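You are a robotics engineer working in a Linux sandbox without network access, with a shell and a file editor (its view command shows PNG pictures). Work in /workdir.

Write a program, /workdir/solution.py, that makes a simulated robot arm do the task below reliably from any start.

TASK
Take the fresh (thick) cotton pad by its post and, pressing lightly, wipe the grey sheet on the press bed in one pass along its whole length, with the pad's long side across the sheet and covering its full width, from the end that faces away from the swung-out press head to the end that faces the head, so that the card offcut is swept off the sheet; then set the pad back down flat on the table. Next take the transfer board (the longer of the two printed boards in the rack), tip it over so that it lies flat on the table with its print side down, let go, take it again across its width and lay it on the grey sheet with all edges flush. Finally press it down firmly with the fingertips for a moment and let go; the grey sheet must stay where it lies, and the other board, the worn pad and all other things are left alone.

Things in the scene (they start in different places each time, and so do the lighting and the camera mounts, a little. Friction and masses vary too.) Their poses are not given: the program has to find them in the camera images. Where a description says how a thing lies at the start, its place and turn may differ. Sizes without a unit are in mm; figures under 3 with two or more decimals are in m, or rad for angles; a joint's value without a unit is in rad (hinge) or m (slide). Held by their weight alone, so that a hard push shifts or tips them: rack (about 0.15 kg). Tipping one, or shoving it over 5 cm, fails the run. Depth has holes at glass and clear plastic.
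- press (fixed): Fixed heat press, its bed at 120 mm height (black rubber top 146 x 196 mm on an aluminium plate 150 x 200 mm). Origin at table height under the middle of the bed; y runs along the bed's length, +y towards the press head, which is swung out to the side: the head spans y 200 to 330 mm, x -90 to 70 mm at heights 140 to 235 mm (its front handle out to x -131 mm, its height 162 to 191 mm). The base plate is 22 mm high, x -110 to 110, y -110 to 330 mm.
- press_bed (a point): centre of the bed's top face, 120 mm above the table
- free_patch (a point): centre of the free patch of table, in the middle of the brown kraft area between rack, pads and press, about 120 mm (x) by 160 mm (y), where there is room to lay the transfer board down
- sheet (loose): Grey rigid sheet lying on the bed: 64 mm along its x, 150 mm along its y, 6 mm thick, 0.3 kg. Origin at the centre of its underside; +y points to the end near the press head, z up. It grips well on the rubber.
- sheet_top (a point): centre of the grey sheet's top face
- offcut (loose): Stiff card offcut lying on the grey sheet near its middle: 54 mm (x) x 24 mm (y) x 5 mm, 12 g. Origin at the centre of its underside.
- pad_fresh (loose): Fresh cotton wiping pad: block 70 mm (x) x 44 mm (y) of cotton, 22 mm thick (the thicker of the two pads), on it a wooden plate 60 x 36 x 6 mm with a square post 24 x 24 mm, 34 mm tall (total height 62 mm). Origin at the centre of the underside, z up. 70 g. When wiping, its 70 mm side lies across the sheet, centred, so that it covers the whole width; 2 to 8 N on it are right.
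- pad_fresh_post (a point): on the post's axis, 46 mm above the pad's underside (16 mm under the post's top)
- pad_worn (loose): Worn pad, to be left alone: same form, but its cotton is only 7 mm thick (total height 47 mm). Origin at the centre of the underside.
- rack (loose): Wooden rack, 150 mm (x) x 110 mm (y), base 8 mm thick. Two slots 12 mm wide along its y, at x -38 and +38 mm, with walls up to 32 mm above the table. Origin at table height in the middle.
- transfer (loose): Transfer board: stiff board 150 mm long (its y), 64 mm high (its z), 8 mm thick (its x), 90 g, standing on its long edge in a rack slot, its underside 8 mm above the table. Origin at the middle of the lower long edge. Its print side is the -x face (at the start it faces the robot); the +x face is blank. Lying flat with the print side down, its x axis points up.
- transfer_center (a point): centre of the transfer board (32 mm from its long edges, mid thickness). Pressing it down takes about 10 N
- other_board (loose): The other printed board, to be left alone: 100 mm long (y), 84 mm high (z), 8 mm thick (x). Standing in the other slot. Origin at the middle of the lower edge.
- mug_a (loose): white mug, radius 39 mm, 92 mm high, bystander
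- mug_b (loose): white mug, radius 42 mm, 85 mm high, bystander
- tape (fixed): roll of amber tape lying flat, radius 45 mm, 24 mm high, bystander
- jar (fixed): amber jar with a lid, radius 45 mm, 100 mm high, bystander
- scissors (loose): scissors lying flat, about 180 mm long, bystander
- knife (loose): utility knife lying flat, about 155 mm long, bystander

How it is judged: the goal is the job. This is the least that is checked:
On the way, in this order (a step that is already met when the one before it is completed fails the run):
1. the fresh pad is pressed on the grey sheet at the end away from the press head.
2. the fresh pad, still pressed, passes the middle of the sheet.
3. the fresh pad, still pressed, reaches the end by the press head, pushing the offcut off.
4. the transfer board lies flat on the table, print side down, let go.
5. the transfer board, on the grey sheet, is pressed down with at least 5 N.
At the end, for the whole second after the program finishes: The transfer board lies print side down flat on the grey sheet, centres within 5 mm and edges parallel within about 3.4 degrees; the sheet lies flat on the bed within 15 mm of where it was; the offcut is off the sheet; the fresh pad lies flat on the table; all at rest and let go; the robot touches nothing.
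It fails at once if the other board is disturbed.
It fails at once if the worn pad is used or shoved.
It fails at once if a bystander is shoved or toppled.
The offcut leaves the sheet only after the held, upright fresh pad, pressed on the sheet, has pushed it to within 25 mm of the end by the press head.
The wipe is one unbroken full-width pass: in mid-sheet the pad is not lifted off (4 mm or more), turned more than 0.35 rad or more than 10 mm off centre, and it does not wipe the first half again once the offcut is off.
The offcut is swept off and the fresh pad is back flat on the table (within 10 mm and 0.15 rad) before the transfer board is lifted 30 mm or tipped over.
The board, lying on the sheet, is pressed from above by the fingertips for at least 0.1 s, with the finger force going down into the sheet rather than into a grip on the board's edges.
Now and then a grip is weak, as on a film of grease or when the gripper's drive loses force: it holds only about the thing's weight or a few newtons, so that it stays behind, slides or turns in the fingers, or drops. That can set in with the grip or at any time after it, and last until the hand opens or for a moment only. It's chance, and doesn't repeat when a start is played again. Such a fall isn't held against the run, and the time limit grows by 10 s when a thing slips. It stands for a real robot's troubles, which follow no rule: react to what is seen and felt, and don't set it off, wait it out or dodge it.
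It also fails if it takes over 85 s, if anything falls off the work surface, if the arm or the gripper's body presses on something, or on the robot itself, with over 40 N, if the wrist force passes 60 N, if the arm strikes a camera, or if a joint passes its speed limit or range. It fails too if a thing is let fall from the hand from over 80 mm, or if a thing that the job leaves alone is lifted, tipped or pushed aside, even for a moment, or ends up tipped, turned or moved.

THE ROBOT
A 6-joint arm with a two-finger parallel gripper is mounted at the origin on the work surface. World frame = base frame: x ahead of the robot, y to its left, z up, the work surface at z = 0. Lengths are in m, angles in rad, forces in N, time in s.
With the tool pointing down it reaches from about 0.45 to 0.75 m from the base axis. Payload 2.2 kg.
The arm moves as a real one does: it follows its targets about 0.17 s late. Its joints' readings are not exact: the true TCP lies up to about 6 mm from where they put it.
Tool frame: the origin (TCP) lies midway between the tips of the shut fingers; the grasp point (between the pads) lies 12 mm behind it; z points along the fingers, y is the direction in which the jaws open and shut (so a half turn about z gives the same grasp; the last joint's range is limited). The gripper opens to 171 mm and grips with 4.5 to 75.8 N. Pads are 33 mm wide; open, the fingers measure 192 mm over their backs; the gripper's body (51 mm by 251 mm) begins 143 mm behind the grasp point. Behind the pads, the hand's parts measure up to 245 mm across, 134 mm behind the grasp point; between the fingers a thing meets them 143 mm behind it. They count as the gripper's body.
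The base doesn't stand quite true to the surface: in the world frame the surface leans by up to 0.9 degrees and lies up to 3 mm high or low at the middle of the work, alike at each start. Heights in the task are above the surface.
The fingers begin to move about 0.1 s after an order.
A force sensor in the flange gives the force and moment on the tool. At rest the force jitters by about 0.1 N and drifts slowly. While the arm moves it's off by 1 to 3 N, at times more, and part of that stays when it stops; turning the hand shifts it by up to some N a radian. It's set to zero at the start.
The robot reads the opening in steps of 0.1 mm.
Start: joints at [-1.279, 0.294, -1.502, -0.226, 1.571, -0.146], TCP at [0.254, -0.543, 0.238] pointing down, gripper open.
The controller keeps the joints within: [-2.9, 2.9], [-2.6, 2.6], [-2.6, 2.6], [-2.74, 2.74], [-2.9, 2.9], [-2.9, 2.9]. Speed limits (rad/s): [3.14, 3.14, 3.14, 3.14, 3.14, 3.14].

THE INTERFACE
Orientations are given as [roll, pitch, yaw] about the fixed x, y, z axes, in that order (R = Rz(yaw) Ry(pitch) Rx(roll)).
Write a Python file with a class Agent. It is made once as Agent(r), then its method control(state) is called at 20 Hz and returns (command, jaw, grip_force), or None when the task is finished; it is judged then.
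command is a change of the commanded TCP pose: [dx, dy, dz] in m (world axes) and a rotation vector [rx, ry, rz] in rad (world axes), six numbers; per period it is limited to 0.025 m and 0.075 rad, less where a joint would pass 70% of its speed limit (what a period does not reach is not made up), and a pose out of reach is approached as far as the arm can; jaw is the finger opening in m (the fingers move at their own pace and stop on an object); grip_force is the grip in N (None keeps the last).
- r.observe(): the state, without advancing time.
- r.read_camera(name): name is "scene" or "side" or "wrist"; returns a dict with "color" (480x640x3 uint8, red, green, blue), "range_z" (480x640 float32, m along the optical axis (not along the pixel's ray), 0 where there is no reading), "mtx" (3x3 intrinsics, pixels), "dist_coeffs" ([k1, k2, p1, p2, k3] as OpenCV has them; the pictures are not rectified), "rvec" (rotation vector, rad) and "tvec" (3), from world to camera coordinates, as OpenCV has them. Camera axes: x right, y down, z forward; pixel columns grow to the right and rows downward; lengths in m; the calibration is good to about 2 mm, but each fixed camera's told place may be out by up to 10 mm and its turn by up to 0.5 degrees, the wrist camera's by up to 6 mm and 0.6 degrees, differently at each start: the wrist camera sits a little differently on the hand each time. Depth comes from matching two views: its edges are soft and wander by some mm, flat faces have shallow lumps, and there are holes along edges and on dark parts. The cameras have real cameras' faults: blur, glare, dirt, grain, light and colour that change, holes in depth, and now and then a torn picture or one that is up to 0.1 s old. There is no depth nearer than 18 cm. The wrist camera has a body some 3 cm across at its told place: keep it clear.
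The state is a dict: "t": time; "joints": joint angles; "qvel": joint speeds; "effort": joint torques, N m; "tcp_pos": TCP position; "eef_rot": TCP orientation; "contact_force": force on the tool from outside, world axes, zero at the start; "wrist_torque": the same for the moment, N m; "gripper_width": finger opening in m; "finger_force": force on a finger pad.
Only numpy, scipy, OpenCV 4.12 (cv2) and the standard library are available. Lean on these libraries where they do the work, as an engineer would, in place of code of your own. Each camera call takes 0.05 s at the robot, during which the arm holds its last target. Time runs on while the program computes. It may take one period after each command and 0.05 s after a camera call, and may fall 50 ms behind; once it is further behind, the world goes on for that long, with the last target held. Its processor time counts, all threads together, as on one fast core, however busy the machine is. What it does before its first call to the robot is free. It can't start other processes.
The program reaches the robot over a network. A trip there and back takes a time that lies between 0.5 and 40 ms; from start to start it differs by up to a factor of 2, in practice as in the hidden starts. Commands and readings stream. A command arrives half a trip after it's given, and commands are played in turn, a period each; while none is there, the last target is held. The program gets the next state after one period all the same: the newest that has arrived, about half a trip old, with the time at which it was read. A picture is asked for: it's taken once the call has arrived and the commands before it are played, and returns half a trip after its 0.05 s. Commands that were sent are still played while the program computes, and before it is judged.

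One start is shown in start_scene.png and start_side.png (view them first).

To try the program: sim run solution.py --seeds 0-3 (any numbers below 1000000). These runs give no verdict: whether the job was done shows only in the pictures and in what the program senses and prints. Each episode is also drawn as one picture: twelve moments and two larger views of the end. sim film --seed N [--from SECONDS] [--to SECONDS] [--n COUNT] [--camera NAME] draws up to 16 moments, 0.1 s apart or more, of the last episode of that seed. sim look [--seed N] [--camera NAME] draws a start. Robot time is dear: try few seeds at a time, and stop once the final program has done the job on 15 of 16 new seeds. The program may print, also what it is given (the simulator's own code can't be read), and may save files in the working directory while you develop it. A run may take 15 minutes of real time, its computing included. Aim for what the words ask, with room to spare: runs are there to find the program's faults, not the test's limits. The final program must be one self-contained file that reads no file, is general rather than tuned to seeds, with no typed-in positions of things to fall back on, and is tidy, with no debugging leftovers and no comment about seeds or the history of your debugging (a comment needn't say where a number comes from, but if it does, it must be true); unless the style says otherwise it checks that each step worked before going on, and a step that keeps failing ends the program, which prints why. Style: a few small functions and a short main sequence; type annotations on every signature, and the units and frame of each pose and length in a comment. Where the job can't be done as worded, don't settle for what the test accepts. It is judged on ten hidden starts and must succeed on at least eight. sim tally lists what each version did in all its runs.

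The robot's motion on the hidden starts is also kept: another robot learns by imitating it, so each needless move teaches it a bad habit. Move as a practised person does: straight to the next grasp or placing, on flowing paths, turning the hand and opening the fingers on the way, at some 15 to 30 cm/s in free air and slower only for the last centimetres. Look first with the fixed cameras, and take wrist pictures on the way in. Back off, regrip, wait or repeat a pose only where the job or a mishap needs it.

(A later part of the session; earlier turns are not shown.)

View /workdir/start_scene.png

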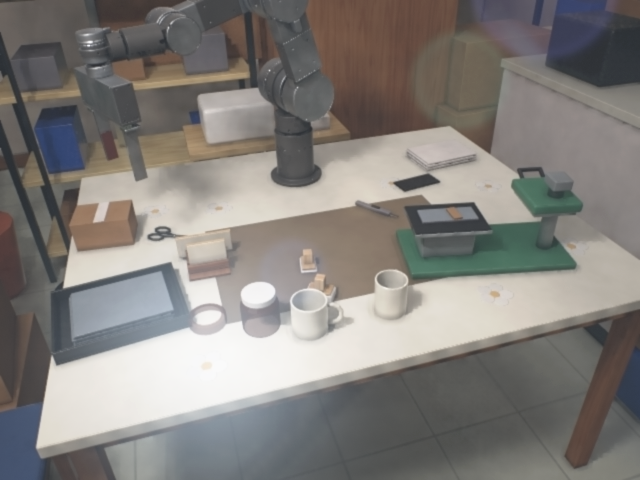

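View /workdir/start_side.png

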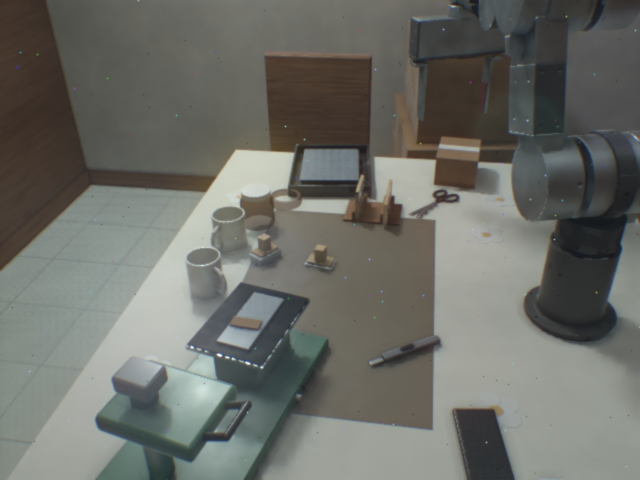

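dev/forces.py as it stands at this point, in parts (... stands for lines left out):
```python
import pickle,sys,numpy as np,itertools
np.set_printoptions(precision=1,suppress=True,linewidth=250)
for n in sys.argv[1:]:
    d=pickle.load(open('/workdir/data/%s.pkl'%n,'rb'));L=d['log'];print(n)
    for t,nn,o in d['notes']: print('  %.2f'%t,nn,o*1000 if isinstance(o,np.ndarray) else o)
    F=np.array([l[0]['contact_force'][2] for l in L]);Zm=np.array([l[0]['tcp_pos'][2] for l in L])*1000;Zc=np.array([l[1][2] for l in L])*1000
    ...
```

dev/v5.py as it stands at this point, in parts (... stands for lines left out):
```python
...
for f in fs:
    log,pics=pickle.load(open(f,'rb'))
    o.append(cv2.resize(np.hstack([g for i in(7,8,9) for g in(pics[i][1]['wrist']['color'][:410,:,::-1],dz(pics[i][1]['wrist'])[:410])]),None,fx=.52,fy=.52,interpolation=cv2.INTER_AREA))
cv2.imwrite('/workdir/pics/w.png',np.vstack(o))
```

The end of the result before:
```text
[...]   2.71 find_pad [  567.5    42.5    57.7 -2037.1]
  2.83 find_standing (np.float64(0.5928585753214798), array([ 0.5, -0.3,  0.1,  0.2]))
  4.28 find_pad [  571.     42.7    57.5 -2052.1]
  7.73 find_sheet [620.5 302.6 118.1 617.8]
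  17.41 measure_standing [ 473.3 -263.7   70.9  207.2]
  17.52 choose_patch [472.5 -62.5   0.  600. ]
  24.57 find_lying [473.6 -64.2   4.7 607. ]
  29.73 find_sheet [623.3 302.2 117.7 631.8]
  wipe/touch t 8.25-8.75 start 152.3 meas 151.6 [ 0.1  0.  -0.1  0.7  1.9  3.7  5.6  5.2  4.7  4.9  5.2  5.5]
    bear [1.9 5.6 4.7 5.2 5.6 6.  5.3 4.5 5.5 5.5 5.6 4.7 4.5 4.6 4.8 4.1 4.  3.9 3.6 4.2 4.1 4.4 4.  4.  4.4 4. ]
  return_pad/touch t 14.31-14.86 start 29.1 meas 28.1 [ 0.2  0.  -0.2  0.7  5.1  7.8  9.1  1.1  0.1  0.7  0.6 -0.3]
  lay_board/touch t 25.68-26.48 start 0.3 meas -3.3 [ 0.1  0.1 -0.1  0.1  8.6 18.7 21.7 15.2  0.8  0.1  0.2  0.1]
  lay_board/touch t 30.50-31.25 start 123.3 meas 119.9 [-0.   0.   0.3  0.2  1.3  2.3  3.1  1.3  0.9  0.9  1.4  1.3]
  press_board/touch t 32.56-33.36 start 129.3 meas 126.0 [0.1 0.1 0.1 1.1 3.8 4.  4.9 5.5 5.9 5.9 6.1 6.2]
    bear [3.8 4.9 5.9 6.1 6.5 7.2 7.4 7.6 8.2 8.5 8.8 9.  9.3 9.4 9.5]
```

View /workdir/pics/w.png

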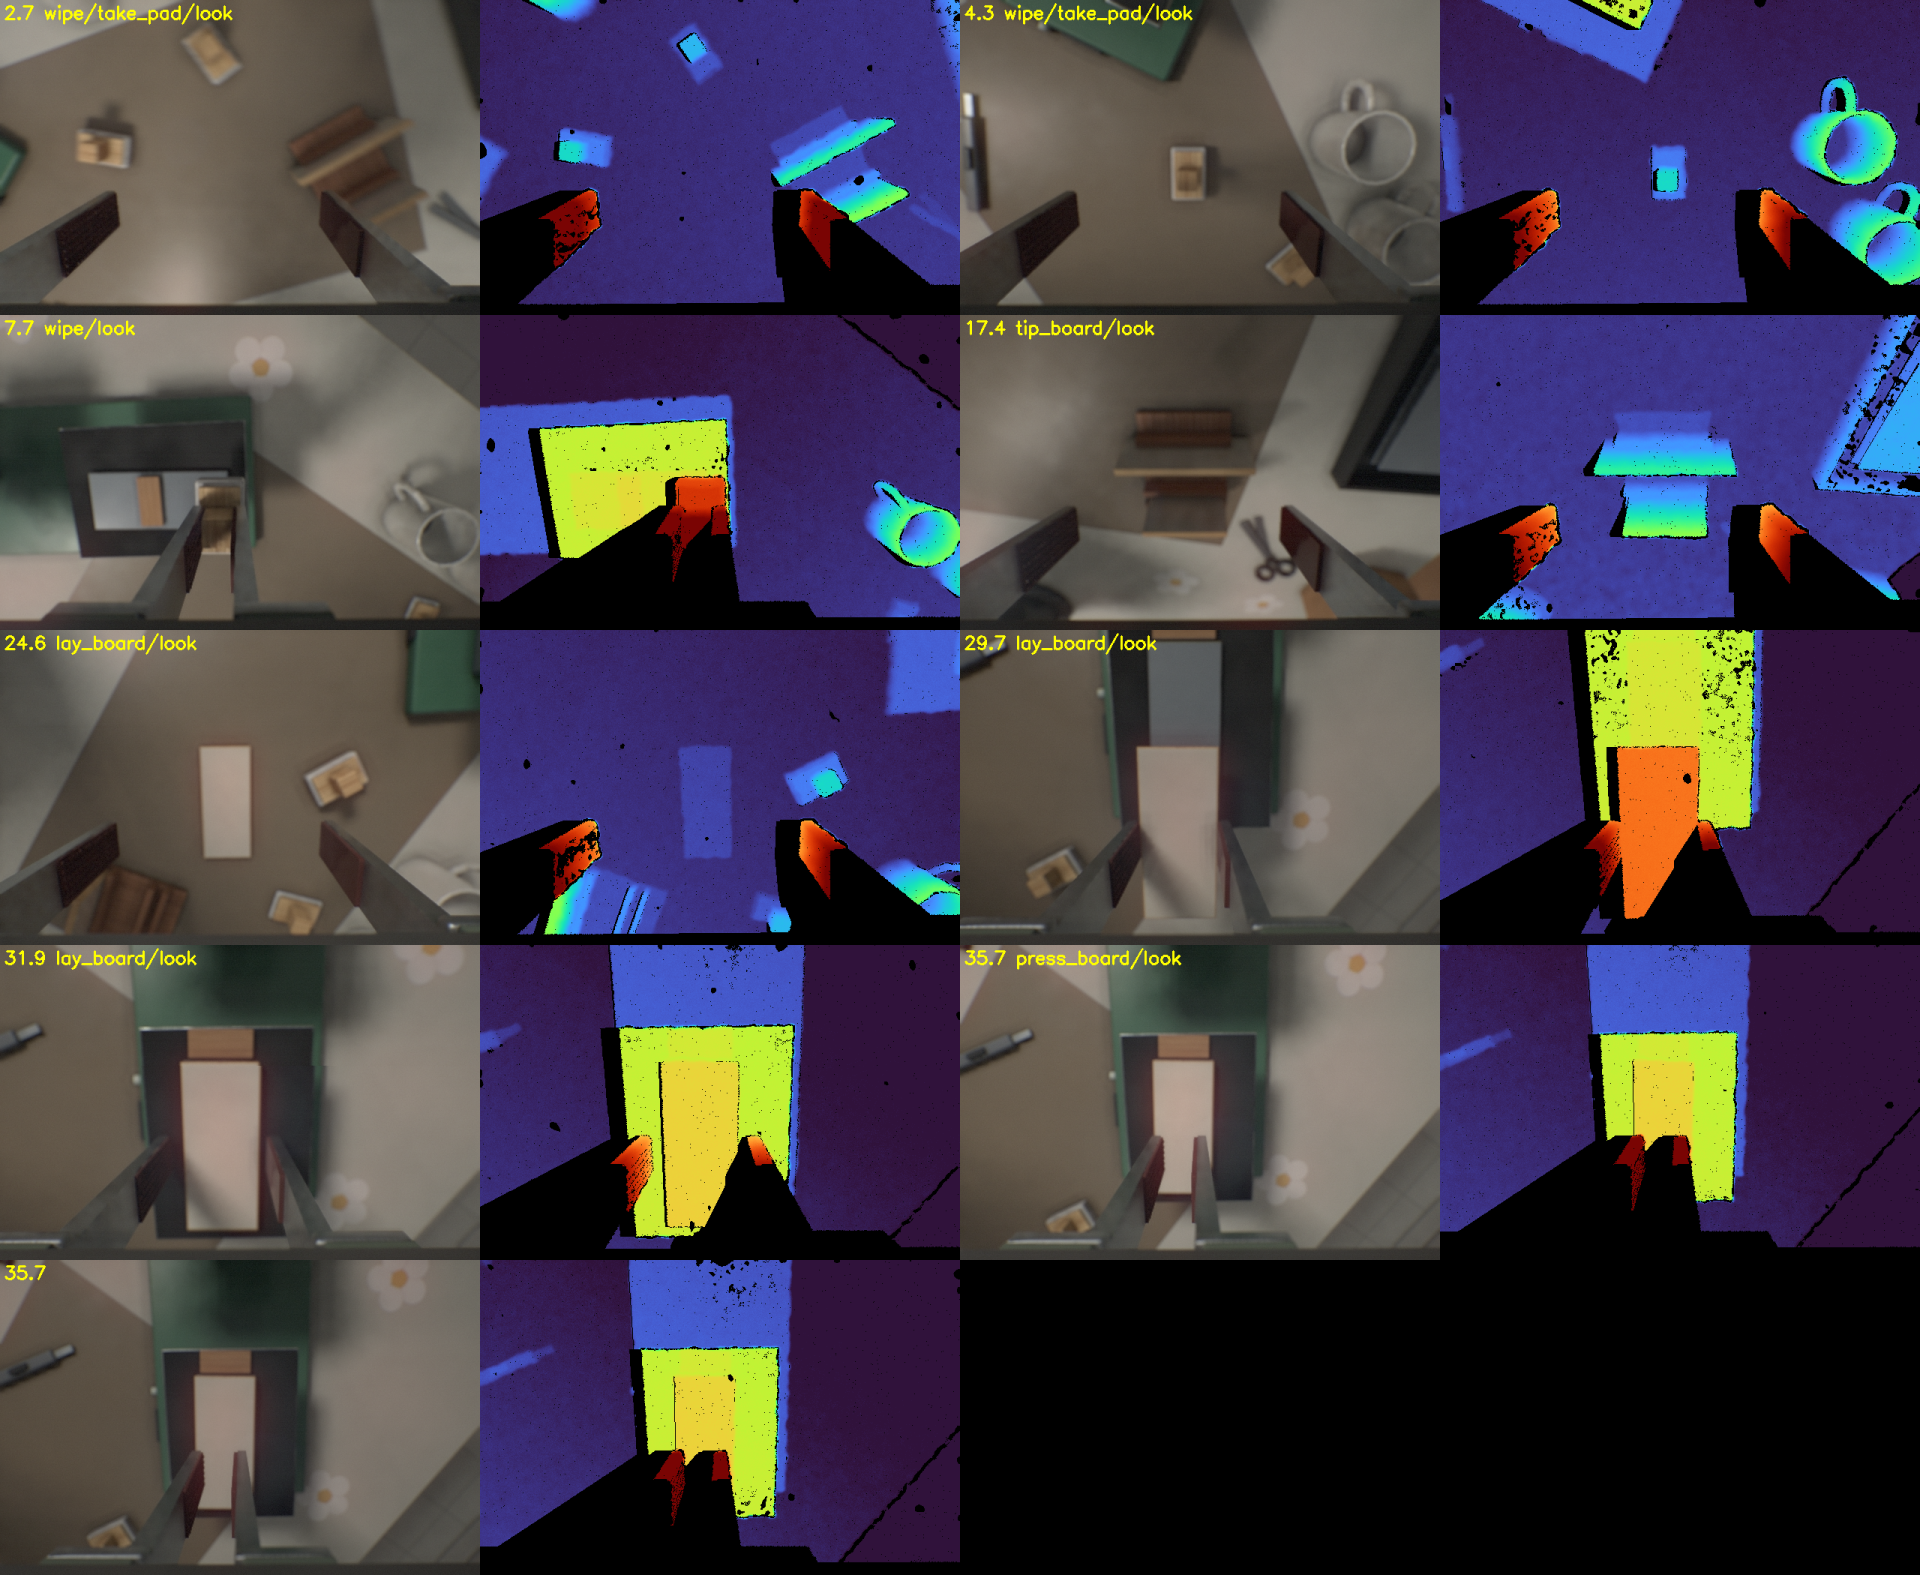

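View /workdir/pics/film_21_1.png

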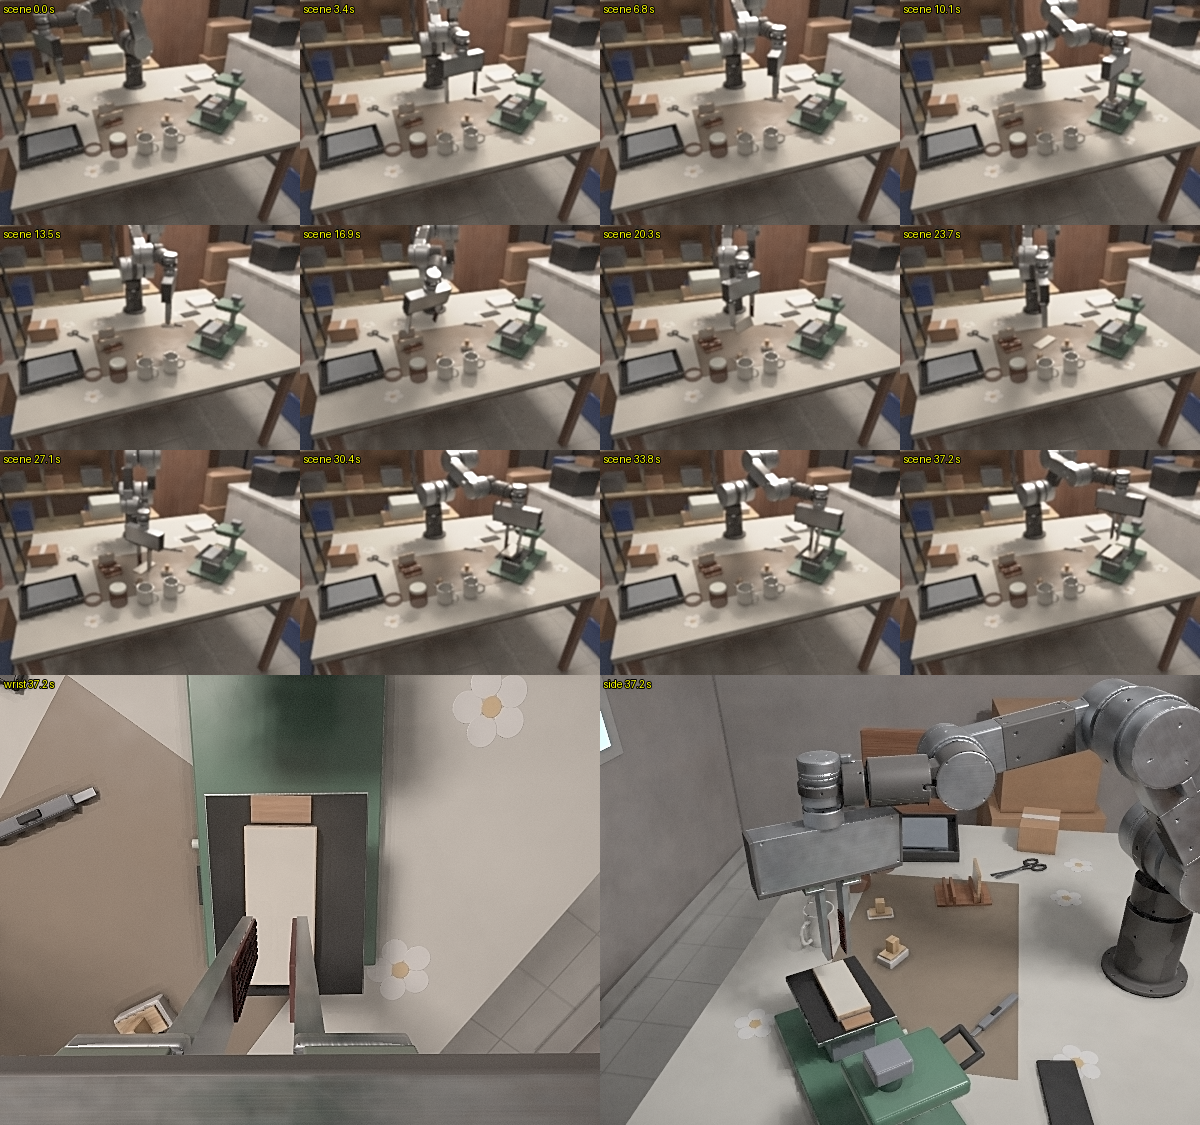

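```bash
cd /workdir; python3 - <<'E'
s=open('solution.py').read()
def rep(a,b,n=1):
    global s
    assert s.count(a)>=1,a
    s=s.replace(a,b)
def between(a,b,new):
    global s
    i=s.index(a); j=s.index(b,i) if b else len(s)
    s=s[:i]+new+s[j:]
rep('''        self.colour = cv2.remap(shot["color"], grid, None, cv2.INTER_LINEAR).astype(np.float32)
        self.grey = cv2.cvtColor(self.colour, cv2.COLOR_RGB2GRAY)
''','''        red, green, blue = cv2.split(np.float32(cv2.remap(shot["color"], grid, None, cv2.INTER_LINEAR)))
        self.grey = (red + green + blue) / 3
        self.brown = cv2.blur(red - blue, (3, 3)) / cv2.blur(red + blue + 1, (3, 3))
''')
between('def find_sheet(','def find_press(','''def find_sheet(view: View, near: Array, reach: float, turn: float, use_depth: bool) -> Array:
    """Pose of the grey sheet: brighter and higher than the bed, and less brown than the offcut."""
    grey, brown = (view.plan(image, SHEET_TOP, near, (60, 90), 0.002) for image in (view.grey, view.brown))
    hidden = cv2.dilate(np.float32(view.level > SHEET_TOP + 0.012), np.ones((9, 9))) * use_depth
    shown = (grey > 0) & (view.plan(hidden, SHEET_TOP, near, (60, 90), 0.002) == 0)
    if shown.mean() < 0.2:
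        raise Mishap("the press bed is hidden")
    dark, bright = np.percentile(grey[shown], [25, 80])
    evidence = np.clip((2 * view.grey - dark - bright) / (bright - dark + 1e-3), -1, 1)
    if use_depth:
        evidence = (evidence + view.flush_with(SHEET_TOP, 0.0045, 0.008)) / 2
    own = np.percentile(brown[shown & (grey >= (dark + bright) / 2)], 30)
    evidence = np.minimum(evidence, np.maximum(2 - (view.brown - own) / 0.07, -1)) * (1 - hidden)
    score, pose = find(view, np.float32(evidence), SHEET_TOP, BOARD, near, reach, turn)
    if score < 0.15:
        raise Mishap("the grey sheet is not to be seen")
    return pose


''')
between('    red, _, blue = cv2.split(view.plan','    return (tint -','''    tint = cv2.blur(view.plan(view.brown, SHEET_TOP, sheet, (54, 150), 0.001), (3, 15))
''')
between('def find_standing(','def calibrate_wrist(','''def find_standing(view: View, near: Array, reach: float) -> tuple[float, Array]:
    """Score and rough pose of the transfer board's top edge in the rack."""
    return find(view, view.flush_with(RACKED_TOP, 0.008, 0.007), RACKED_TOP, BOARD_EDGE, near, reach, 0.7)


def measure_standing(view: View, rough: Array) -> Optional[Array]:
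    """Pose of the standing board's top edge, if its whole length is in the picture."""
    solid = cv2.morphologyEx(view.level, cv2.MORPH_GRADIENT, np.ones((3, 3))) < 0.012
    points = view.points[solid & (view.level > 0.056) & (view.level < RACKED_TOP + 0.004)]
    local = (points[:, :2] - rough[:2]) @ axes(rough[3]).T
    points = points[(np.abs(local[:, 0]) < 0.018) & (np.abs(local[:, 1]) < 0.11)]
    if len(points) < 200:
        return None
    dx, dy, x, y = cv2.fitLine(points[:, :2], cv2.DIST_HUBER, 0.003, 1e-4, 1e-4).ravel()
    yaw = wrap(np.arctan2(-dx, dy), np.pi)
    across, along = axes(yaw) @ (points[:, :2] - (x, y)).T
    ends = np.percentile(along, [0.5, 99.5])
    if abs(np.ptp(ends) - BOARD[1]) > 0.008:
        return None
    top = np.percentile(points[:, 2], 90)
    return at(np.array([x, y, top, yaw]), np.median(across[points[:, 2] > top - 0.002]), ends.mean())[:4]


def find_lying(view: View, near: Array, reach: float, turn: float) -> Optional[Array]:
    """Pose of the transfer board lying flat, which must show its blank side."""
    for top in np.array([0.0, SHEET_TOP, BASE_TOP]) + THICKNESS:
        score, pose = find(view, view.flush_with(top, 0.006, 0.005), top, BOARD, near, reach, turn)
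        if score > 0.4:
            face = view.plan(view.grey, top, pose, (25, 65), 0.002)
            if np.mean(face < 0.5 * np.percentile(face, 80)) > 0.15 and top < SHEET_TOP:
                raise Mishap("the board lies with its print side up")
            return pose
    return None


''')
rep('''def find_pad(view: View, near: Array, reach: float, supports: Sequence[float]) -> Optional[Array]:
    """Pose of the upright fresh pad, at the top of its post."""
    for support in supports:''','''def find_pad(view: View, near: Array, reach: float) -> Optional[Array]:
    """Pose of the upright fresh pad, at the top of its post, on the table or wherever it has dropped."""
    for support in (0.0, SHEET_TOP, BED_TOP, BASE_TOP):''')
rep("SUPPORTS = (0.0, BASE_TOP, BED_TOP, SHEET_TOP)  # where a dropped thing can come to lie\n","")
rep('''def calibrate_wrist(shots: Sequence[dict], state: dict) -> Array:
    """The wrist camera's correction (4 x 4), from where it sees the open fingers of the resting hand."""''','''def calibrate_wrist(shots: Sequence[dict], state: dict) -> tuple[Array, Array]:
    """From where the wrist camera sees the open fingers of the resting hand, two 4 x 4 transforms:
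    told camera frame to true camera frame, and true camera frame to tool frame."""''')
rep("return from_tool @ error @ np.linalg.inv(from_tool)","return from_tool @ error @ np.linalg.inv(from_tool), np.linalg.inv(from_tool @ error)")
rep('''        self.forces.append(self.state["contact_force"][2])
''','''        self.forces.append(self.state["contact_force"][2])
        if self.forces[-1] > 25 > self.forces[-2]:
            raise Mishap("the hand bumped into something")
''')
rep("self.forces: list[float] = []  #","self.forces = [0.0]  #")
rep("np.clip(felt[-1] - force, -6, 6)","np.clip(felt[-1] - force, -8, 8)")
rep("1.5e-4 * (excess - last) + 5e-4 * excess * PERIOD","2e-4 * (excess - last) + 8e-4 * excess * PERIOD")
rep("self.goal[2] -= 1.5e-4 * excess","self.goal[2] -= 2e-4 * excess")
between('    def halt(self)',None,'''    def back_off(self) -> Motion:
        """Stop, open the fingers a little unless they hold something, and rise clear."""
        self.strokes, self.goal = [], self.sent.copy()
        if not self.held:
            self.jaw = min(max(self.jaw, self.state["gripper_width"] + 0.03), OPEN)
        yield from self.move(max(HOVER - self.goal[2], 0.04) * Z, lead=0.2)


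# ---------------------------------------------------------------- the job

class Agent:
    def __init__(self, r: Any) -> None:
        self.r, self.hand = r, Hand()
        self.seen_free, self.seen_taken = np.zeros(MAP_SHAPE), np.zeros(MAP_SHAPE)  # pixels per cell
        self.pad: Optional[Array] = None  # pose of the fresh pad, last seen
        self.home: Optional[Array] = None  # its pose at the start
        self.board, self.board_score = np.zeros(4), 0.0  # pose of the transfer board, last seen
        self.wiped, self.standing, self.retry = False, True, False
        self.script = self.main()

    def control(self, state: dict) -> Optional[Command]:
        self.hand.state = state
        return next(self.script, None)

    def main(self) -> Iterator[Command]:
        for step in (self.survey, self.wipe_sheet, self.tip_board, self.lay_board, self.press_board):
            for attempt in range(TRIES):
                self.retry = attempt > 0
                try:
                    if self.retry and step != self.survey:
                        yield from self.hand.back_off()
                    yield from step()
                    break
                except Mishap as mishap:
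                    print(f"{self.hand.state['t']:.1f} s, {step.__name__}: {mishap}")
            else:
                print(f"Giving up: {step.__name__} failed {TRIES} times.")
                return

    def look(self) -> View:
        """Take a wrist picture and add it to the table plan."""
        view = View(self.r.read_camera("wrist"), self.correction)
        if not self.hand.held:
            self.seen_free += view.count(-0.004, 0.004)
            self.seen_taken += view.count(0.005, 0.135)
        return view

    def search(self, name: str, places: Sequence[Array], spot: Callable[[View, Array], Optional[Array]]) -> Motion:
        """Head for each hand pose in turn, looking on the way, until spot returns a pose."""
        self.hand.jaw = OPEN
        for place in places:
            seconds = self.hand.start(place - self.hand.goal)
            for share in (0.7, 0.4):
                yield from self.hand.wait(share * seconds)
                pose = spot(self.look(), place[:4])
                if pose is not None:
                    return pose
        raise Mishap(f"{name} is not to be seen")

    def way_back(self, last_seen: Array) -> list[Array]:
        """Hand poses from which to look for a thing that was lost since it was at last_seen."""
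        here = self.hand.goal.copy()
        xy = (here[:2] + last_seen[:2]) / 2
        return [here, np.r_[xy, 0.27, here[3], 0.0], np.r_[xy, 0.27, here[3] - np.sign(here[3]) * np.pi / 2, 0.0]]

    def survey(self) -> Motion:
        """Find the sheet, the offcut and the likely pads with the fixed cameras."""
        yield from self.hand.tick()
        side, scene = View(self.r.read_camera("side")), View(self.r.read_camera("scene"))
        shots = [self.r.read_camera("wrist") for _ in range(3)]
        self.correction, self.mount = calibrate_wrist(shots, self.hand.state)
        self.sheet = self.sheet_from_side = find_sheet(side, find_press(side), 0.04, 0.45, use_depth=False)
        tint = offcut_tint(side, self.sheet)[15:-15]
        self.tint = tint.max()
        self.offcut_from = 0.001 * np.argmax(tint > self.tint / 2) - 0.060  # sheet's y, m
        self.guesses = [at(guess, z=HOVER) for guess in guess_pads([side, scene])]

    def spot_pad(self, view: View, near: Array) -> Optional[Array]:
        """Pose of the fresh pad, if in view; notes the best sight of the transfer board in passing."""
        score, board = find_standing(view, np.r_[self.hand.sent[:3], 0.0], 0.25)
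        if score > self.board_score:
            self.board, self.board_score = board, score
        return find_pad(view, near, 0.25)

    def take_pad(self) -> Motion:
        """Grip the fresh pad's post, the jaws opening along the pad's short side."""
        hand = self.hand
        yaw = self.sheet[3] + wrap(self.pad[3] - self.sheet[3], np.pi)
        yield from hand.travel(np.r_[self.pad[:2], max(HOVER, self.pad[2] + 0.07), yaw, 0.0], 0.015)
        pad = find_pad(self.look(), self.pad, 0.04)
        if pad is None:
            raise Mishap("the fresh pad is not where it was seen")
        self.pad = np.r_[pad[:3], yaw + wrap(pad[3] - yaw, np.pi)]
        self.home = self.pad if self.home is None else self.home
        hand.jaw = 0.05
        yield from hand.descend(at(self.pad, z=PAD_GRIP - POST_TOP))
        yield from hand.grasp(POST[1], 15.0)

    def pad_hang(self, view: View) -> float:
        """How far the held pad's underside is below the fingertips, m, by the plate in front of them."""
        x, y, z = cv2.transform(view.points[150:300, 220:380], (self.mount @ view.to_camera)[:3]).reshape(-1, 3).T
        plate = z[(np.abs(x - 0.023) < 0.005) & (np.abs(y) < 0.012) & (np.abs(z - 0.014) < 0.022)]
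        return PLATE_TOP + np.median(plate) if len(plate) > 20 else PAD_GRIP

    def sweep(self) -> Motion:
        """Carry the pad to the sheet's end away from the head and wipe to the other end."""
        hand = self.hand
        first = np.clip(self.offcut_from - COTTON[1] / 2 - 0.006, -0.074, -0.058)  # sheet's y, m
        yield from hand.travel(at(self.sheet, y=first - 0.015, z=PAD_GRIP + 0.045), 0.01)
        view = self.look()
        self.sheet = find_sheet(view, self.sheet, 0.035, 0.1, use_depth=True)
        yield from hand.descend(at(self.sheet, y=first, z=self.pad_hang(view) + 0.002))
        zero = yield from hand.touch()
        yield from hand.bear(zero, WIPE_FORCE, 0.3)
        stroke = (at(self.sheet, y=0.064) - hand.goal) * (X + Y)
        stroke[2] = view.table[:2] @ stroke[:2]
        yield from hand.bear(zero, WIPE_FORCE, hand.start(stroke, 1.8) + LAG)
        self.wiped, self.pad = True, hand.goal[:4].copy()
        yield from hand.move(0.045 * Z, lead=0.2)

    def check_swept(self) -> None:
        tints = (offcut_tint(View(self.r.read_camera("side")), self.sheet_from_side) for _ in range(2))
        if all(tint[:-8].max() > 0.6 * self.tint for tint in tints):
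            self.wiped = False
            raise Mishap("the offcut is still on the sheet")

    def wipe_sheet(self) -> Motion:
        """Take the fresh pad, wipe the sheet and put the pad back where it stood."""
        hand = self.hand
        if not hand.held:
            places = self.guesses if self.pad is None else self.way_back(self.pad)
            self.pad = yield from self.search("the upright fresh pad", places, self.spot_pad)
            if self.wiped and self.pad[2] < POST_TOP + BASE_TOP / 2:
                return self.check_swept()
            yield from self.take_pad()
        if not self.wiped:
            yield from self.sweep()
        yield from hand.travel(np.r_[self.home[:2], SHEET_TOP + PAD_GRIP + 0.03, self.home[3], 0.0], 0.03, 0.15)
        self.check_swept()
        yield from hand.descend(at(self.home, z=self.pad_hang(self.look()) + 0.002 - POST_TOP))
        yield from hand.touch()
        yield from hand.release(0.06)
        yield from hand.move((HOVER - hand.goal[2]) * Z, lead=0.4)

    def spot_board(self, view: View, near: Array) -> Optional[Array]:
        """Pose of the transfer board, lying or standing, if in view."""
        lying = find_lying(view, near, 0.2, np.pi / 2)
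        self.standing = lying is None
        if not self.standing:
            return np.r_[lying[:3], wrap(lying[3], np.pi)]
        return measure_standing(view, find_standing(view, np.r_[near[:3], 0.0], 0.3)[1])

    def tip(self) -> Motion:
        """Take the standing board by its ends, lean it, set its lower edge down and let it pivot flat."""
        hand = self.hand
        hand.jaw = OPEN
        lean = next((a for a in np.arange(0.5, 0, -0.05) if reachable(self.board[:2], HOVER, self.board[3], a)), 0.0)
        yield from hand.travel(np.r_[self.board[:2], HOVER, self.board[3], lean], 0.015)
        view = self.look()
        board = measure_standing(view, find_standing(view, self.board, 0.06)[1])
        if board is None:
            raise Mishap("the transfer board is not where it was seen")
        self.board = board
        patch = choose_patch(self.seen_free > 2 * self.seen_taken, board, self.sheet, lean - TIP_ANGLE)
        patch[2] = view.table @ np.r_[patch[:2], 1]
        yield from hand.descend(at(board, z=-END_GRIP, lean=lean))
        yield from hand.grasp(BOARD[1], 20.0)
        arm = BOARD[0] - END_GRIP  # from the board's lower edge to the fingertips, m
        down = at(patch, x=0.041 - arm * np.sin(TIP_ANGLE), z=0.002 + arm * np.cos(TIP_ANGLE), lean=lean - TIP_ANGLE)
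        yield from hand.move((HOVER + 0.005 - hand.goal[2]) * Z, lead=0.2)
        yield from hand.move((down - hand.goal) * (1 - Z), lead=0.35)
        hand.grip = 7.0
        yield from hand.descend(down, lead=0.15)
        arc = at(patch, x=-0.02, z=0.003) - hand.goal
        hand.start(arc * (X + Y), 0.8)
        yield from hand.move(arc * (Z + LEAN), seconds=1.2)
        yield from hand.release(OPEN)
        self.board, self.standing = patch, False

    def hover_over_board(self) -> Motion:
        """Turn the jaws across the lying board and measure its pose."""
        yield from self.hand.travel(at(self.board, turn=np.pi / 2) * (1 - Z) + max(HOVER, self.board[2] + 0.08) * Z, 0.02)
        board = find_lying(self.look(), self.board, 0.04, 0.3)
        if board is None:
            raise Mishap("the transfer board does not lie flat")
        self.board = board

    def tip_board(self) -> Motion:
        """Get the transfer board to lie flat, print side down."""
        if self.retry and not self.hand.held:
            self.board = yield from self.search("the transfer board", self.way_back(self.board), self.spot_board)
        if self.standing:
            yield from self.tip()
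        yield from self.hover_over_board()

    def lay_board(self) -> Motion:
        """Take the lying board across its width and lay it flush on the sheet."""
        hand = self.hand
        if not hand.held:
            if self.retry:
                yield from self.tip_board()
            hand.jaw = 0.09
            yield from hand.descend(at(self.board, z=0.001 - THICKNESS, turn=np.pi / 2))
            yield from hand.grasp(BOARD[0], 25.0)
        yield from hand.travel(at(self.sheet, y=-0.07, z=0.04, turn=np.pi / 2), 0.01)
        self.sheet = find_sheet(self.look(), self.sheet, 0.015, 0.08, use_depth=True)
        yield from hand.descend(at(self.sheet, z=0.004, turn=np.pi / 2))
        yield from hand.touch()
        yield from hand.release(0.08)
        yield from hand.move(0.02 * Z)
        board = find_lying(self.look(), self.sheet, 0.02, 0.15)
        if board is None or np.hypot(*(board - self.sheet)[:2]) > 0.0035 or abs(board[3] - self.sheet[3]) > 0.04:
            self.board = self.sheet
            raise Mishap("the board is not flush with the sheet")
        self.board = board

    def press_board(self) -> Motion:
        """Press the middle of the board with the fingertips and withdraw."""
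        hand = self.hand
        hand.jaw = 0.025
        yield from hand.wait(0.15)
        yield from hand.descend(at(self.board, z=0.002, turn=np.pi / 2))
        zero = yield from hand.touch()
        felt = yield from hand.bear(zero, PRESS_FORCE, 1.2)
        if np.sum(felt > 0.7 * PRESS_FORCE) * PERIOD < 0.25:
            raise Mishap("the board was not pressed firmly")
        yield from hand.move(0.07 * Z)
        yield from hand.wait(LAG)
''')
rep('''    def touch(self, depth: float) -> Motion:
        """Creep down by at most depth (m) until something is felt; return the free force reading in N."""
        for _ in range(round(depth / CREEP / PERIOD)):''','''    def touch(self) -> Motion:
        """Creep down until something is felt; return the free force reading in N."""
        for _ in range(round(0.015 / CREEP / PERIOD)):''')
between('    def travel(self','    def descend(','''    def travel(self, target: Array, sink: float, settle: float = 0.5) -> Motion:
        """Go to a hand pose, rising first if it is higher; return settle (s) into sinking on by sink (m)."""
        rise = target[2] - self.goal[2]
        if rise > 0.005:
            yield from self.move(rise * Z, lead=0.45 if rise > 0.1 else 0.2)
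        yield from self.move(target - self.goal, lead=0.3)
        self.start(-sink * Z, 0.95)
        yield from self.wait(settle)

''')
rep("PERIOD, LAG =","TRIES = 4  # for each step\n\nPERIOD, LAG =")
rep("11.0  # N\n\nTRIES","11.0  # N\nTRIES")
open('solution.py','w').write(s)
E
cat > dev/flush.py <<'E'
import sys;sys.path.insert(0,'/workdir')
from solution import *
import pickle
np.set_printoptions(precision=1,suppress=True,linewidth=250)
o=[]
for n in sys.argv[1:]:
    d=pickle.load(open('/workdir/data/%s.pkl'%n,'rb'))
    sh=[x[2] for x in d['notes'] if x[1]=='find_sheet'];ly=[x[2] for x in d['notes'] if x[1]=='find_lying']
    L=[s for s in d['shots'] if s[4]=='lay_board/look']
    if len(L)<2 or ly[-1] is None: print(n,'incomplete');continue
    def rel(a,b): return np.r_[axes(b[3])@(a-b)[:2],a[2]-b[2],a[3]-b[3]]*1000
    def bed(s,near):
        v=View(s[2],d['corr']);return find(v,v.flush_with(.12,.012,.009),.12,(.15,.2),near,.04,.35)[1]
    W=[s for s in d['shots'] if s[4].endswith('sweep/look')][-1]
    r1=rel(sh[-2],bed(W,sh[-2]));r2=rel(ly[-1],bed(L[-1],ly[-1]))
    print(n,'sheet2-sheet1',rel(sh[-1],sh[-2]),'board-sheet2',rel(ly[-1],sh[-1]),'via bed',r2-r1)
    row=[]
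    for s,lv,p in((L[-2],.126,sh[-1]),(L[-1],.134,ly[-1])):
        v=View(s[2],d['corr']);a=v.plan(v.grey,lv,p,(240,480),.0004);a=cv2.cvtColor((255*(a/a.max())**.7).astype(np.uint8),8)
        for x in(52,427):
            for y in(40,199): cv2.drawMarker(a,(x,y),(0,0,255),cv2.MARKER_CROSS,16)
        row.append(a)
    o.append(np.hstack(row))
if len(o)%2:o.append(o[-1]*0)
cv2.imwrite('/workdir/pics/w.png',np.vstack([np.hstack(o[i:i+2]) for i in range(0,len(o),2)]))
E
cat > dev/go.sh <<'E'
#!/bin/bash
cd /workdir; cat solution.py dev/tail.py $2 > dev/recorded.py; sim run dev/recorded.py --seeds $1 | tee dev/last.txt | grep -v -e 'drawn' -e printed: | sed 's/peaks (.*limit)://'; grep -o 'r_[0-9]*' dev/last.txt | xargs > dev/names
E
dev/go.sh 0-7; python3 dev/flush.py $(cat dev/names); python3 dev/forces.py $(cat dev/names) | grep -v find_
```

View /workdir/pics/w.png

```text
seed 0: ran (33.51 s)
   {'wrist_N': 11.18, 'joint_speed': 0.57}
    saved r_1799219817634 t=32.1
seed 1: ran (34.85 s)
   {'wrist_N': 10.64, 'joint_speed': 0.43}
    saved r_1799219814167 t=33.4
seed 2: ran (35.06 s)
   {'wrist_N': 10.66, 'joint_speed': 0.44}
    saved r_1799219813143 t=33.6
seed 3: ran (34.58 s)
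   {'wrist_N': 11.26, 'joint_speed': 0.55}
    saved r_1799219815667 t=33.1
seed 4: ran (34.44 s)
   {'wrist_N': 11.08, 'joint_speed': 0.56}
    saved r_1799219846105 t=33.0
seed 5: ran (34.42 s, 0.15 s of it while the program computed)
   {'wrist_N': 10.32, 'joint_speed': 0.53}
    saved r_1799219847487 t=33.0
seed 6: ran (37.08 s, 0.69 s of it while the program computed)
   {'wrist_N': 11.0, 'joint_speed': 0.46}
    16.5 s, tip_board: the transfer board is not where it was seen
    saved r_1799219852092 t=35.6
seed 7: ran (34.69 s, 0.19 s of it while the program computed)
   {'wrist_N': 10.82, 'joint_speed': 0.56}
    16.1 s, tip_board: the transfer board is not where it was seen
    saved r_1799219850836 t=33.2
8 run
r_1799219817634 sheet2-sheet1 [ -0.1  -1.4  -0.9 -11.7] board-sheet2 [ 1.   2.   8.4 -7. ] via bed [ -3.5  -5.9   8.  -84. ]
r_1799219814167 sheet2-sheet1 [ 2.5 -1.  -0.4 14. ] board-sheet2 [ 0.5 -0.   8.3  0. ] via bed [ 1.  -0.9  8.  24.5]
r_1799219813143 sheet2-sheet1 [ 1.5  1.1 -0.2 18.7] board-sheet2 [ 2.   0.   8.1 -7. ] via bed [ 4.5  1.3  8.  14. ]
r_1799219815667 sheet2-sheet1 [ 2.5 -0.5 -0.6 21. ] board-sheet2 [1.  0.5 8.4 7. ] via bed [ 1.5 -0.4  8.  29.8]
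r_1799219846105 sheet2-sheet1 [ 3.1 -1.3 -0.4 32.7] board-sheet2 [ 1.5  1.   8.5 -7. ] via bed [ 2.5 -1.   8.  29.7]
r_1799219847487 sheet2-sheet1 [ 1.6 -0.8 -0.  11.7] board-sheet2 [2.  0.5 8.2 0. ] via bed [ 1.1 -1.6  8.   5.3]
r_1799219852092 sheet2-sheet1 [  0.   -1.   -0.5 -14. ] board-sheet2 [ 1.5  1.   8.5 -7. ] via bed [ -0.5  -0.3   8.  -24.5]
r_1799219850836 sheet2-sheet1 [ 2.5  0.  -0.5 21. ] board-sheet2 [2.  1.5 8.6 7. ] via bed [ 3.3 -2.1  8.  61.2]
r_1799219817634
  16.21 measure_standing [ 509.3 -234.1   70.1 -278.3]
  16.21 choose_patch [607.5   2.5   0.  100. ]
  wipe_sheet/sweep/touch t 7.88-8.38 start 154.8 meas 153.3 [ 0.3  0.   0.3 -0.2  1.7  2.1  3.6  4.4  4.2  4.2  4.3  4.3]
    bear [1.7 3.6 4.2 4.3 4.4 4.7 6.7 6.1 4.6 5.6 6.5 5.6 5.7 5.1 5.1 4.4 2.5 3.1 3.8 4.  3.6 3.4 3.8]
  wipe_sheet/touch t 13.61-13.86 start 31.1 meas 32.4 [-0.1  0.2  1.   1.3  1.5  1.6  1.6  1.6  1.9  1.6  1.7  1.1]
  lay_board/touch t 27.86-28.36 start 122.8 meas 122.1 [0.  0.1 0.3 1.1 3.4 3.6 3.4 1.8 0.7 1.2 1.4 1.7]
  press_board/touch t 29.57-30.07 start 129.1 meas 127.6 [ 0.   0.2  0.2  0.2  3.2  3.6  4.5  7.5  9.5 10.4 10.   9.9]
    bear [ 3.2  4.5  9.5 10.  10.  10.  10.  10.1 10.2 10.  10.4 10.4]
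r_1799219814167
  17.23 measure_standing [ 473.1 -263.4   71.1  223.6]
  17.23 choose_patch [472.5 -62.5   0.  600. ]
  wipe_sheet/sweep/touch t 8.25-8.80 start 153.1 meas 151.7 [ 0.  -0.   0.1  0.4  2.6  3.7  4.4  4.3  4.1  3.6  4.1  4.4]
    bear [2.6 4.4 4.1 4.1 4.6 5.1 6.4 6.3 5.7 5.9 5.4 4.3 5.2 5.3 4.6 4.4 4.9 3.7 4.  4.  4.6 4.5 4.3]
  wipe_sheet/touch t 14.07-14.68 start 30.4 meas 28.3 [-0.2  0.  -0.  -0.1  2.   4.9  5.7  1.1  0.5  1.1  1.   0.2]
  lay_board/touch t 29.26-29.66 start 121.4 meas 120.9 [0.5 0.7 0.7 0.4 1.6 2.1 3.4 1.5 0.7 0.9 1.8 1.5]
  press_board/touch t 30.82-31.43 start 127.8 meas 126.0 [ 0.2 -0.3 -0.   1.1  3.4  4.4  5.5  6.8  7.1  7.4  7.2  7.4]
    bear [ 3.4  5.5  7.1  7.2  7.6  8.4  8.8  8.9  9.5  9.6  9.9 10. ]
r_1799219813143
  17.33 measure_standing [ 488.7 -365.6   72.  -353.3]
  17.33 choose_patch [ 522.5  -67.5    0.  -300. ]
  wipe_sheet/sweep/touch t 7.69-8.29 start 155.2 meas 153.0 [ 0.1 -0.4 -0.3 -0.3  2.5  2.6  3.7  3.5  3.5  3.3  3.5  3.6]
    bear [2.5 3.7 3.5 3.5 3.7 7.4 6.7 4.9 4.7 5.2 6.9 6.6 5.6 6.5 6.3 6.7 6.7 7.4 6.5 6.5 6.9 6.6 5.9]
  wipe_sheet/touch t 13.88-14.63 start 32.7 meas 30.0 [ 0.2 -0.2  0.1  1.   3.   4.6  5.7  1.2  0.  -0.1  1.   0.6]
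  lay_board/touch t 29.24-29.79 start 123.0 meas 122.3 [-0.2 -0.3 -0.1  0.6  2.   3.9  5.6  1.6 -0.  -0.2  0.8  0.7]
  press_board/touch t 31.01-31.61 start 129.1 meas 126.7 [ 0.  -0.  -0.2 -0.3  1.4  1.3  2.7  5.1  7.2  8.7  9.   8.9]
    bear [ 1.4  2.7  7.2  9.   9.   9.   8.8  8.8  9.7 10.  10.3 10.3]
r_1799219815667
  17.15 measure_standing [ 504.1 -311.2   71.3  313.2]
  17.15 choose_patch [442.5 -97.5   0.  300. ]
  wipe_sheet/sweep/touch t 8.86-9.31 start 153.7 meas 152.8 [0.5 0.6 0.5 0.3 2.4 1.8 2.8 3.2 3.8 3.8 3.7 3.8]
    bear [2.4 2.8 3.8 3.7 4.6 4.9 6.  7.4 7.  6.5 6.  6.2 6.1 5.2 4.2 4.6 4.8 5.5 4.4 4.2 4.8 4.4 3.7]
  wipe_sheet/touch t 14.55-14.80 start 30.3 meas 31.6 [-0.1  0.5  0.8  1.1  1.4  0.9  0.8  1.   1.7  1.8  1.6  1.5]
  lay_board/touch t 28.96-29.36 start 122.3 meas 121.8 [0.5 0.9 1.1 1.  2.2 2.7 4.  1.9 1.5 1.7 2.2 2.1]
  press_board/touch t 30.58-31.13 start 128.7 meas 127.4 [ 0.  -0.  -0.5  0.9  3.5  4.6  5.8  6.6  6.8  7.1  7.1  7.5]
    bear [3.5 5.8 6.8 7.1 7.9 8.3 8.8 9.3 9.5 9.6 9.6 9.9]
r_1799219846105
  17.23 measure_standing [ 499.9 -273.4   70.4 -449.1]
  17.23 choose_patch [482.5 -62.5   0.  500. ]
  wipe_sheet/sweep/touch t 8.81-9.16 start 151.2 meas 151.6 [0.4 0.9 1.  1.  4.2 6.1 6.8 6.4 6.5 6.  5.4 4.9]
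    bear [4.2 6.8 6.5 5.4 4.4 4.1 2.7 3.4 4.3 4.5 5.4 5.3 5.  5.  5.9 5.8 5.7 5.6 5.5 4.7 4.8 4.3 4.2]
  wipe_sheet/touch t 14.33-14.58 start 28.0 meas 29.5 [-0.1  0.2  1.   1.2  1.3  0.8  0.3  0.8  1.8  1.3  1.1  0.8]
  lay_board/touch t 28.83-29.33 start 120.7 meas 120.4 [0.2 0.  0.1 1.2 2.9 4.6 6.5 2.3 0.  0.  1.  0.6]
  press_board/touch t 30.55-31.00 start 127.2 meas 126.5 [ 0.   0.  -0.1  0.7  1.3  3.3  5.8  7.7  8.7  8.6  8.4  8.3]
    bear [ 1.3  5.8  8.7  8.4  8.6  8.4  8.9  9.3  9.8 10.3 10.3 10.1]
r_1799219847487
  17.32 measure_standing [ 549.1 -225.7   70.6  427.8]
  17.32 choose_patch [457.5 -47.5   0.   -0. ]
  wipe_sheet/sweep/touch t 9.14-9.59 start 152.7 meas 152.1 [0.4 0.6 0.1 0.5 1.4 3.3 5.7 5.5 5.9 5.7 6.  5.8]
    bear [1.4 5.7 5.9 6.  5.5 4.9 3.4 4.2 5.1 5.3 5.3 5.6 5.5 5.6 6.6 5.9 5.4 5.6 6.3 6.2 6.4 5.1 4.9]
  wipe_sheet/touch t 14.57-14.82 start 29.2 meas 30.5 [-0.5  0.1  1.   1.   1.4  1.2  0.9  1.4  1.6  1.2  1.1  0.9]
  lay_board/touch t 28.77-29.27 start 121.9 meas 121.1 [0.2 0.3 0.6 0.6 1.6 3.9 5.8 1.6 0.5 1.  1.5 1.3]
  press_board/touch t 30.48-30.98 start 128.1 meas 126.5 [ 0.2  0.1 -0.5 -0.3  3.1  2.   3.4  6.5  8.9 10.2 10.5 10.2]
    bear [ 3.1  3.4  8.9 10.5  9.9 10.1 10.  10.2 10.1 10.1 10.  10.2]
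r_1799219852092
  16.48 measure_standing None
  16.94 measure_standing None
  17.32 measure_standing None
  18.06 measure_standing [ 401.7 -171.2   69.1  -90.4]
  19.47 measure_standing [ 401.9 -170.9   69.4  -84.4]
  19.47 choose_patch [ 617.5 -197.5    0.  -100. ]
  wipe_sheet/sweep/touch t 8.25-8.75 start 153.8 meas 152.8 [0.2 0.  0.2 1.1 1.5 3.3 4.6 4.2 4.4 4.1 4.6 5. ]
    bear [1.5 4.6 4.4 4.6 5.4 5.5 3.7 3.8 4.9 4.9 5.7 5.6 4.9 6.  5.5 5.2 5.  5.3 5.  4.9 4.1 4.  4.3]
  wipe_sheet/touch t 14.07-14.28 start 29.8 meas 31.7 [0.3 0.4 0.4 0.9 1.4 1.4 1.3 1.1 2.1 1.9 1.5 1.4]
  lay_board/touch t 31.57-31.87 start 122.1 meas 122.9 [-0.1  0.4  0.6  0.6  1.5  1.8  2.2  2.1  2.4  1.8  1.7  2.1]
  press_board/touch t 33.13-33.63 start 128.6 meas 127.5 [ 0.  -0.1  0.1  1.3  3.2  5.1  7.   8.4  8.7  8.5  8.5  8.6]
    bear [ 3.2  7.   8.7  8.5  8.6  8.8  9.   9.6 10.2 10.2 10.2 10.1]
r_1799219850836
  16.11 measure_standing None
  16.57 measure_standing [ 499.3 -267.4   71.7  201.4]
  17.68 measure_standing [ 499.3 -265.8   71.1  203.8]
  17.68 choose_patch [ 437.5  -87.5    0.  -500. ]
  wipe_sheet/sweep/touch t 8.28-8.82 start 155.5 meas 154.2 [-0.   0.  -0.1  0.6  3.   3.7  5.1  4.4  4.7  4.4  5.1  5.8]
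    bear [3.  5.1 4.7 5.1 5.7 5.2 4.  3.9 5.1 5.  5.7 5.2 5.1 5.3 5.8 6.3 5.7 6.5 6.6 6.2 5.7 5.5 5.5]
  wipe_sheet/touch t 13.96-14.16 start 32.3 meas 33.9 [-0.3 -0.1  0.3  1.2  1.5  1.6  1.1  1.3  2.1  1.7  1.5  1. ]
  lay_board/touch t 28.88-29.38 start 123.5 meas 123.0 [-0.   0.2  0.4  0.6  6.   5.7  6.9  2.1  0.8  0.6  1.3  1.4]
  press_board/touch t 30.60-31.25 start 130.1 meas 127.9 [-0.4  0.1  0.1  1.2  3.6  5.1  6.8  7.6  8.2  8.1  8.1  8.1]
    bear [ 3.6  6.8  8.2  8.1  8.3  8.6  9.2 10.  10.  10.2 10.3 10.3]
```

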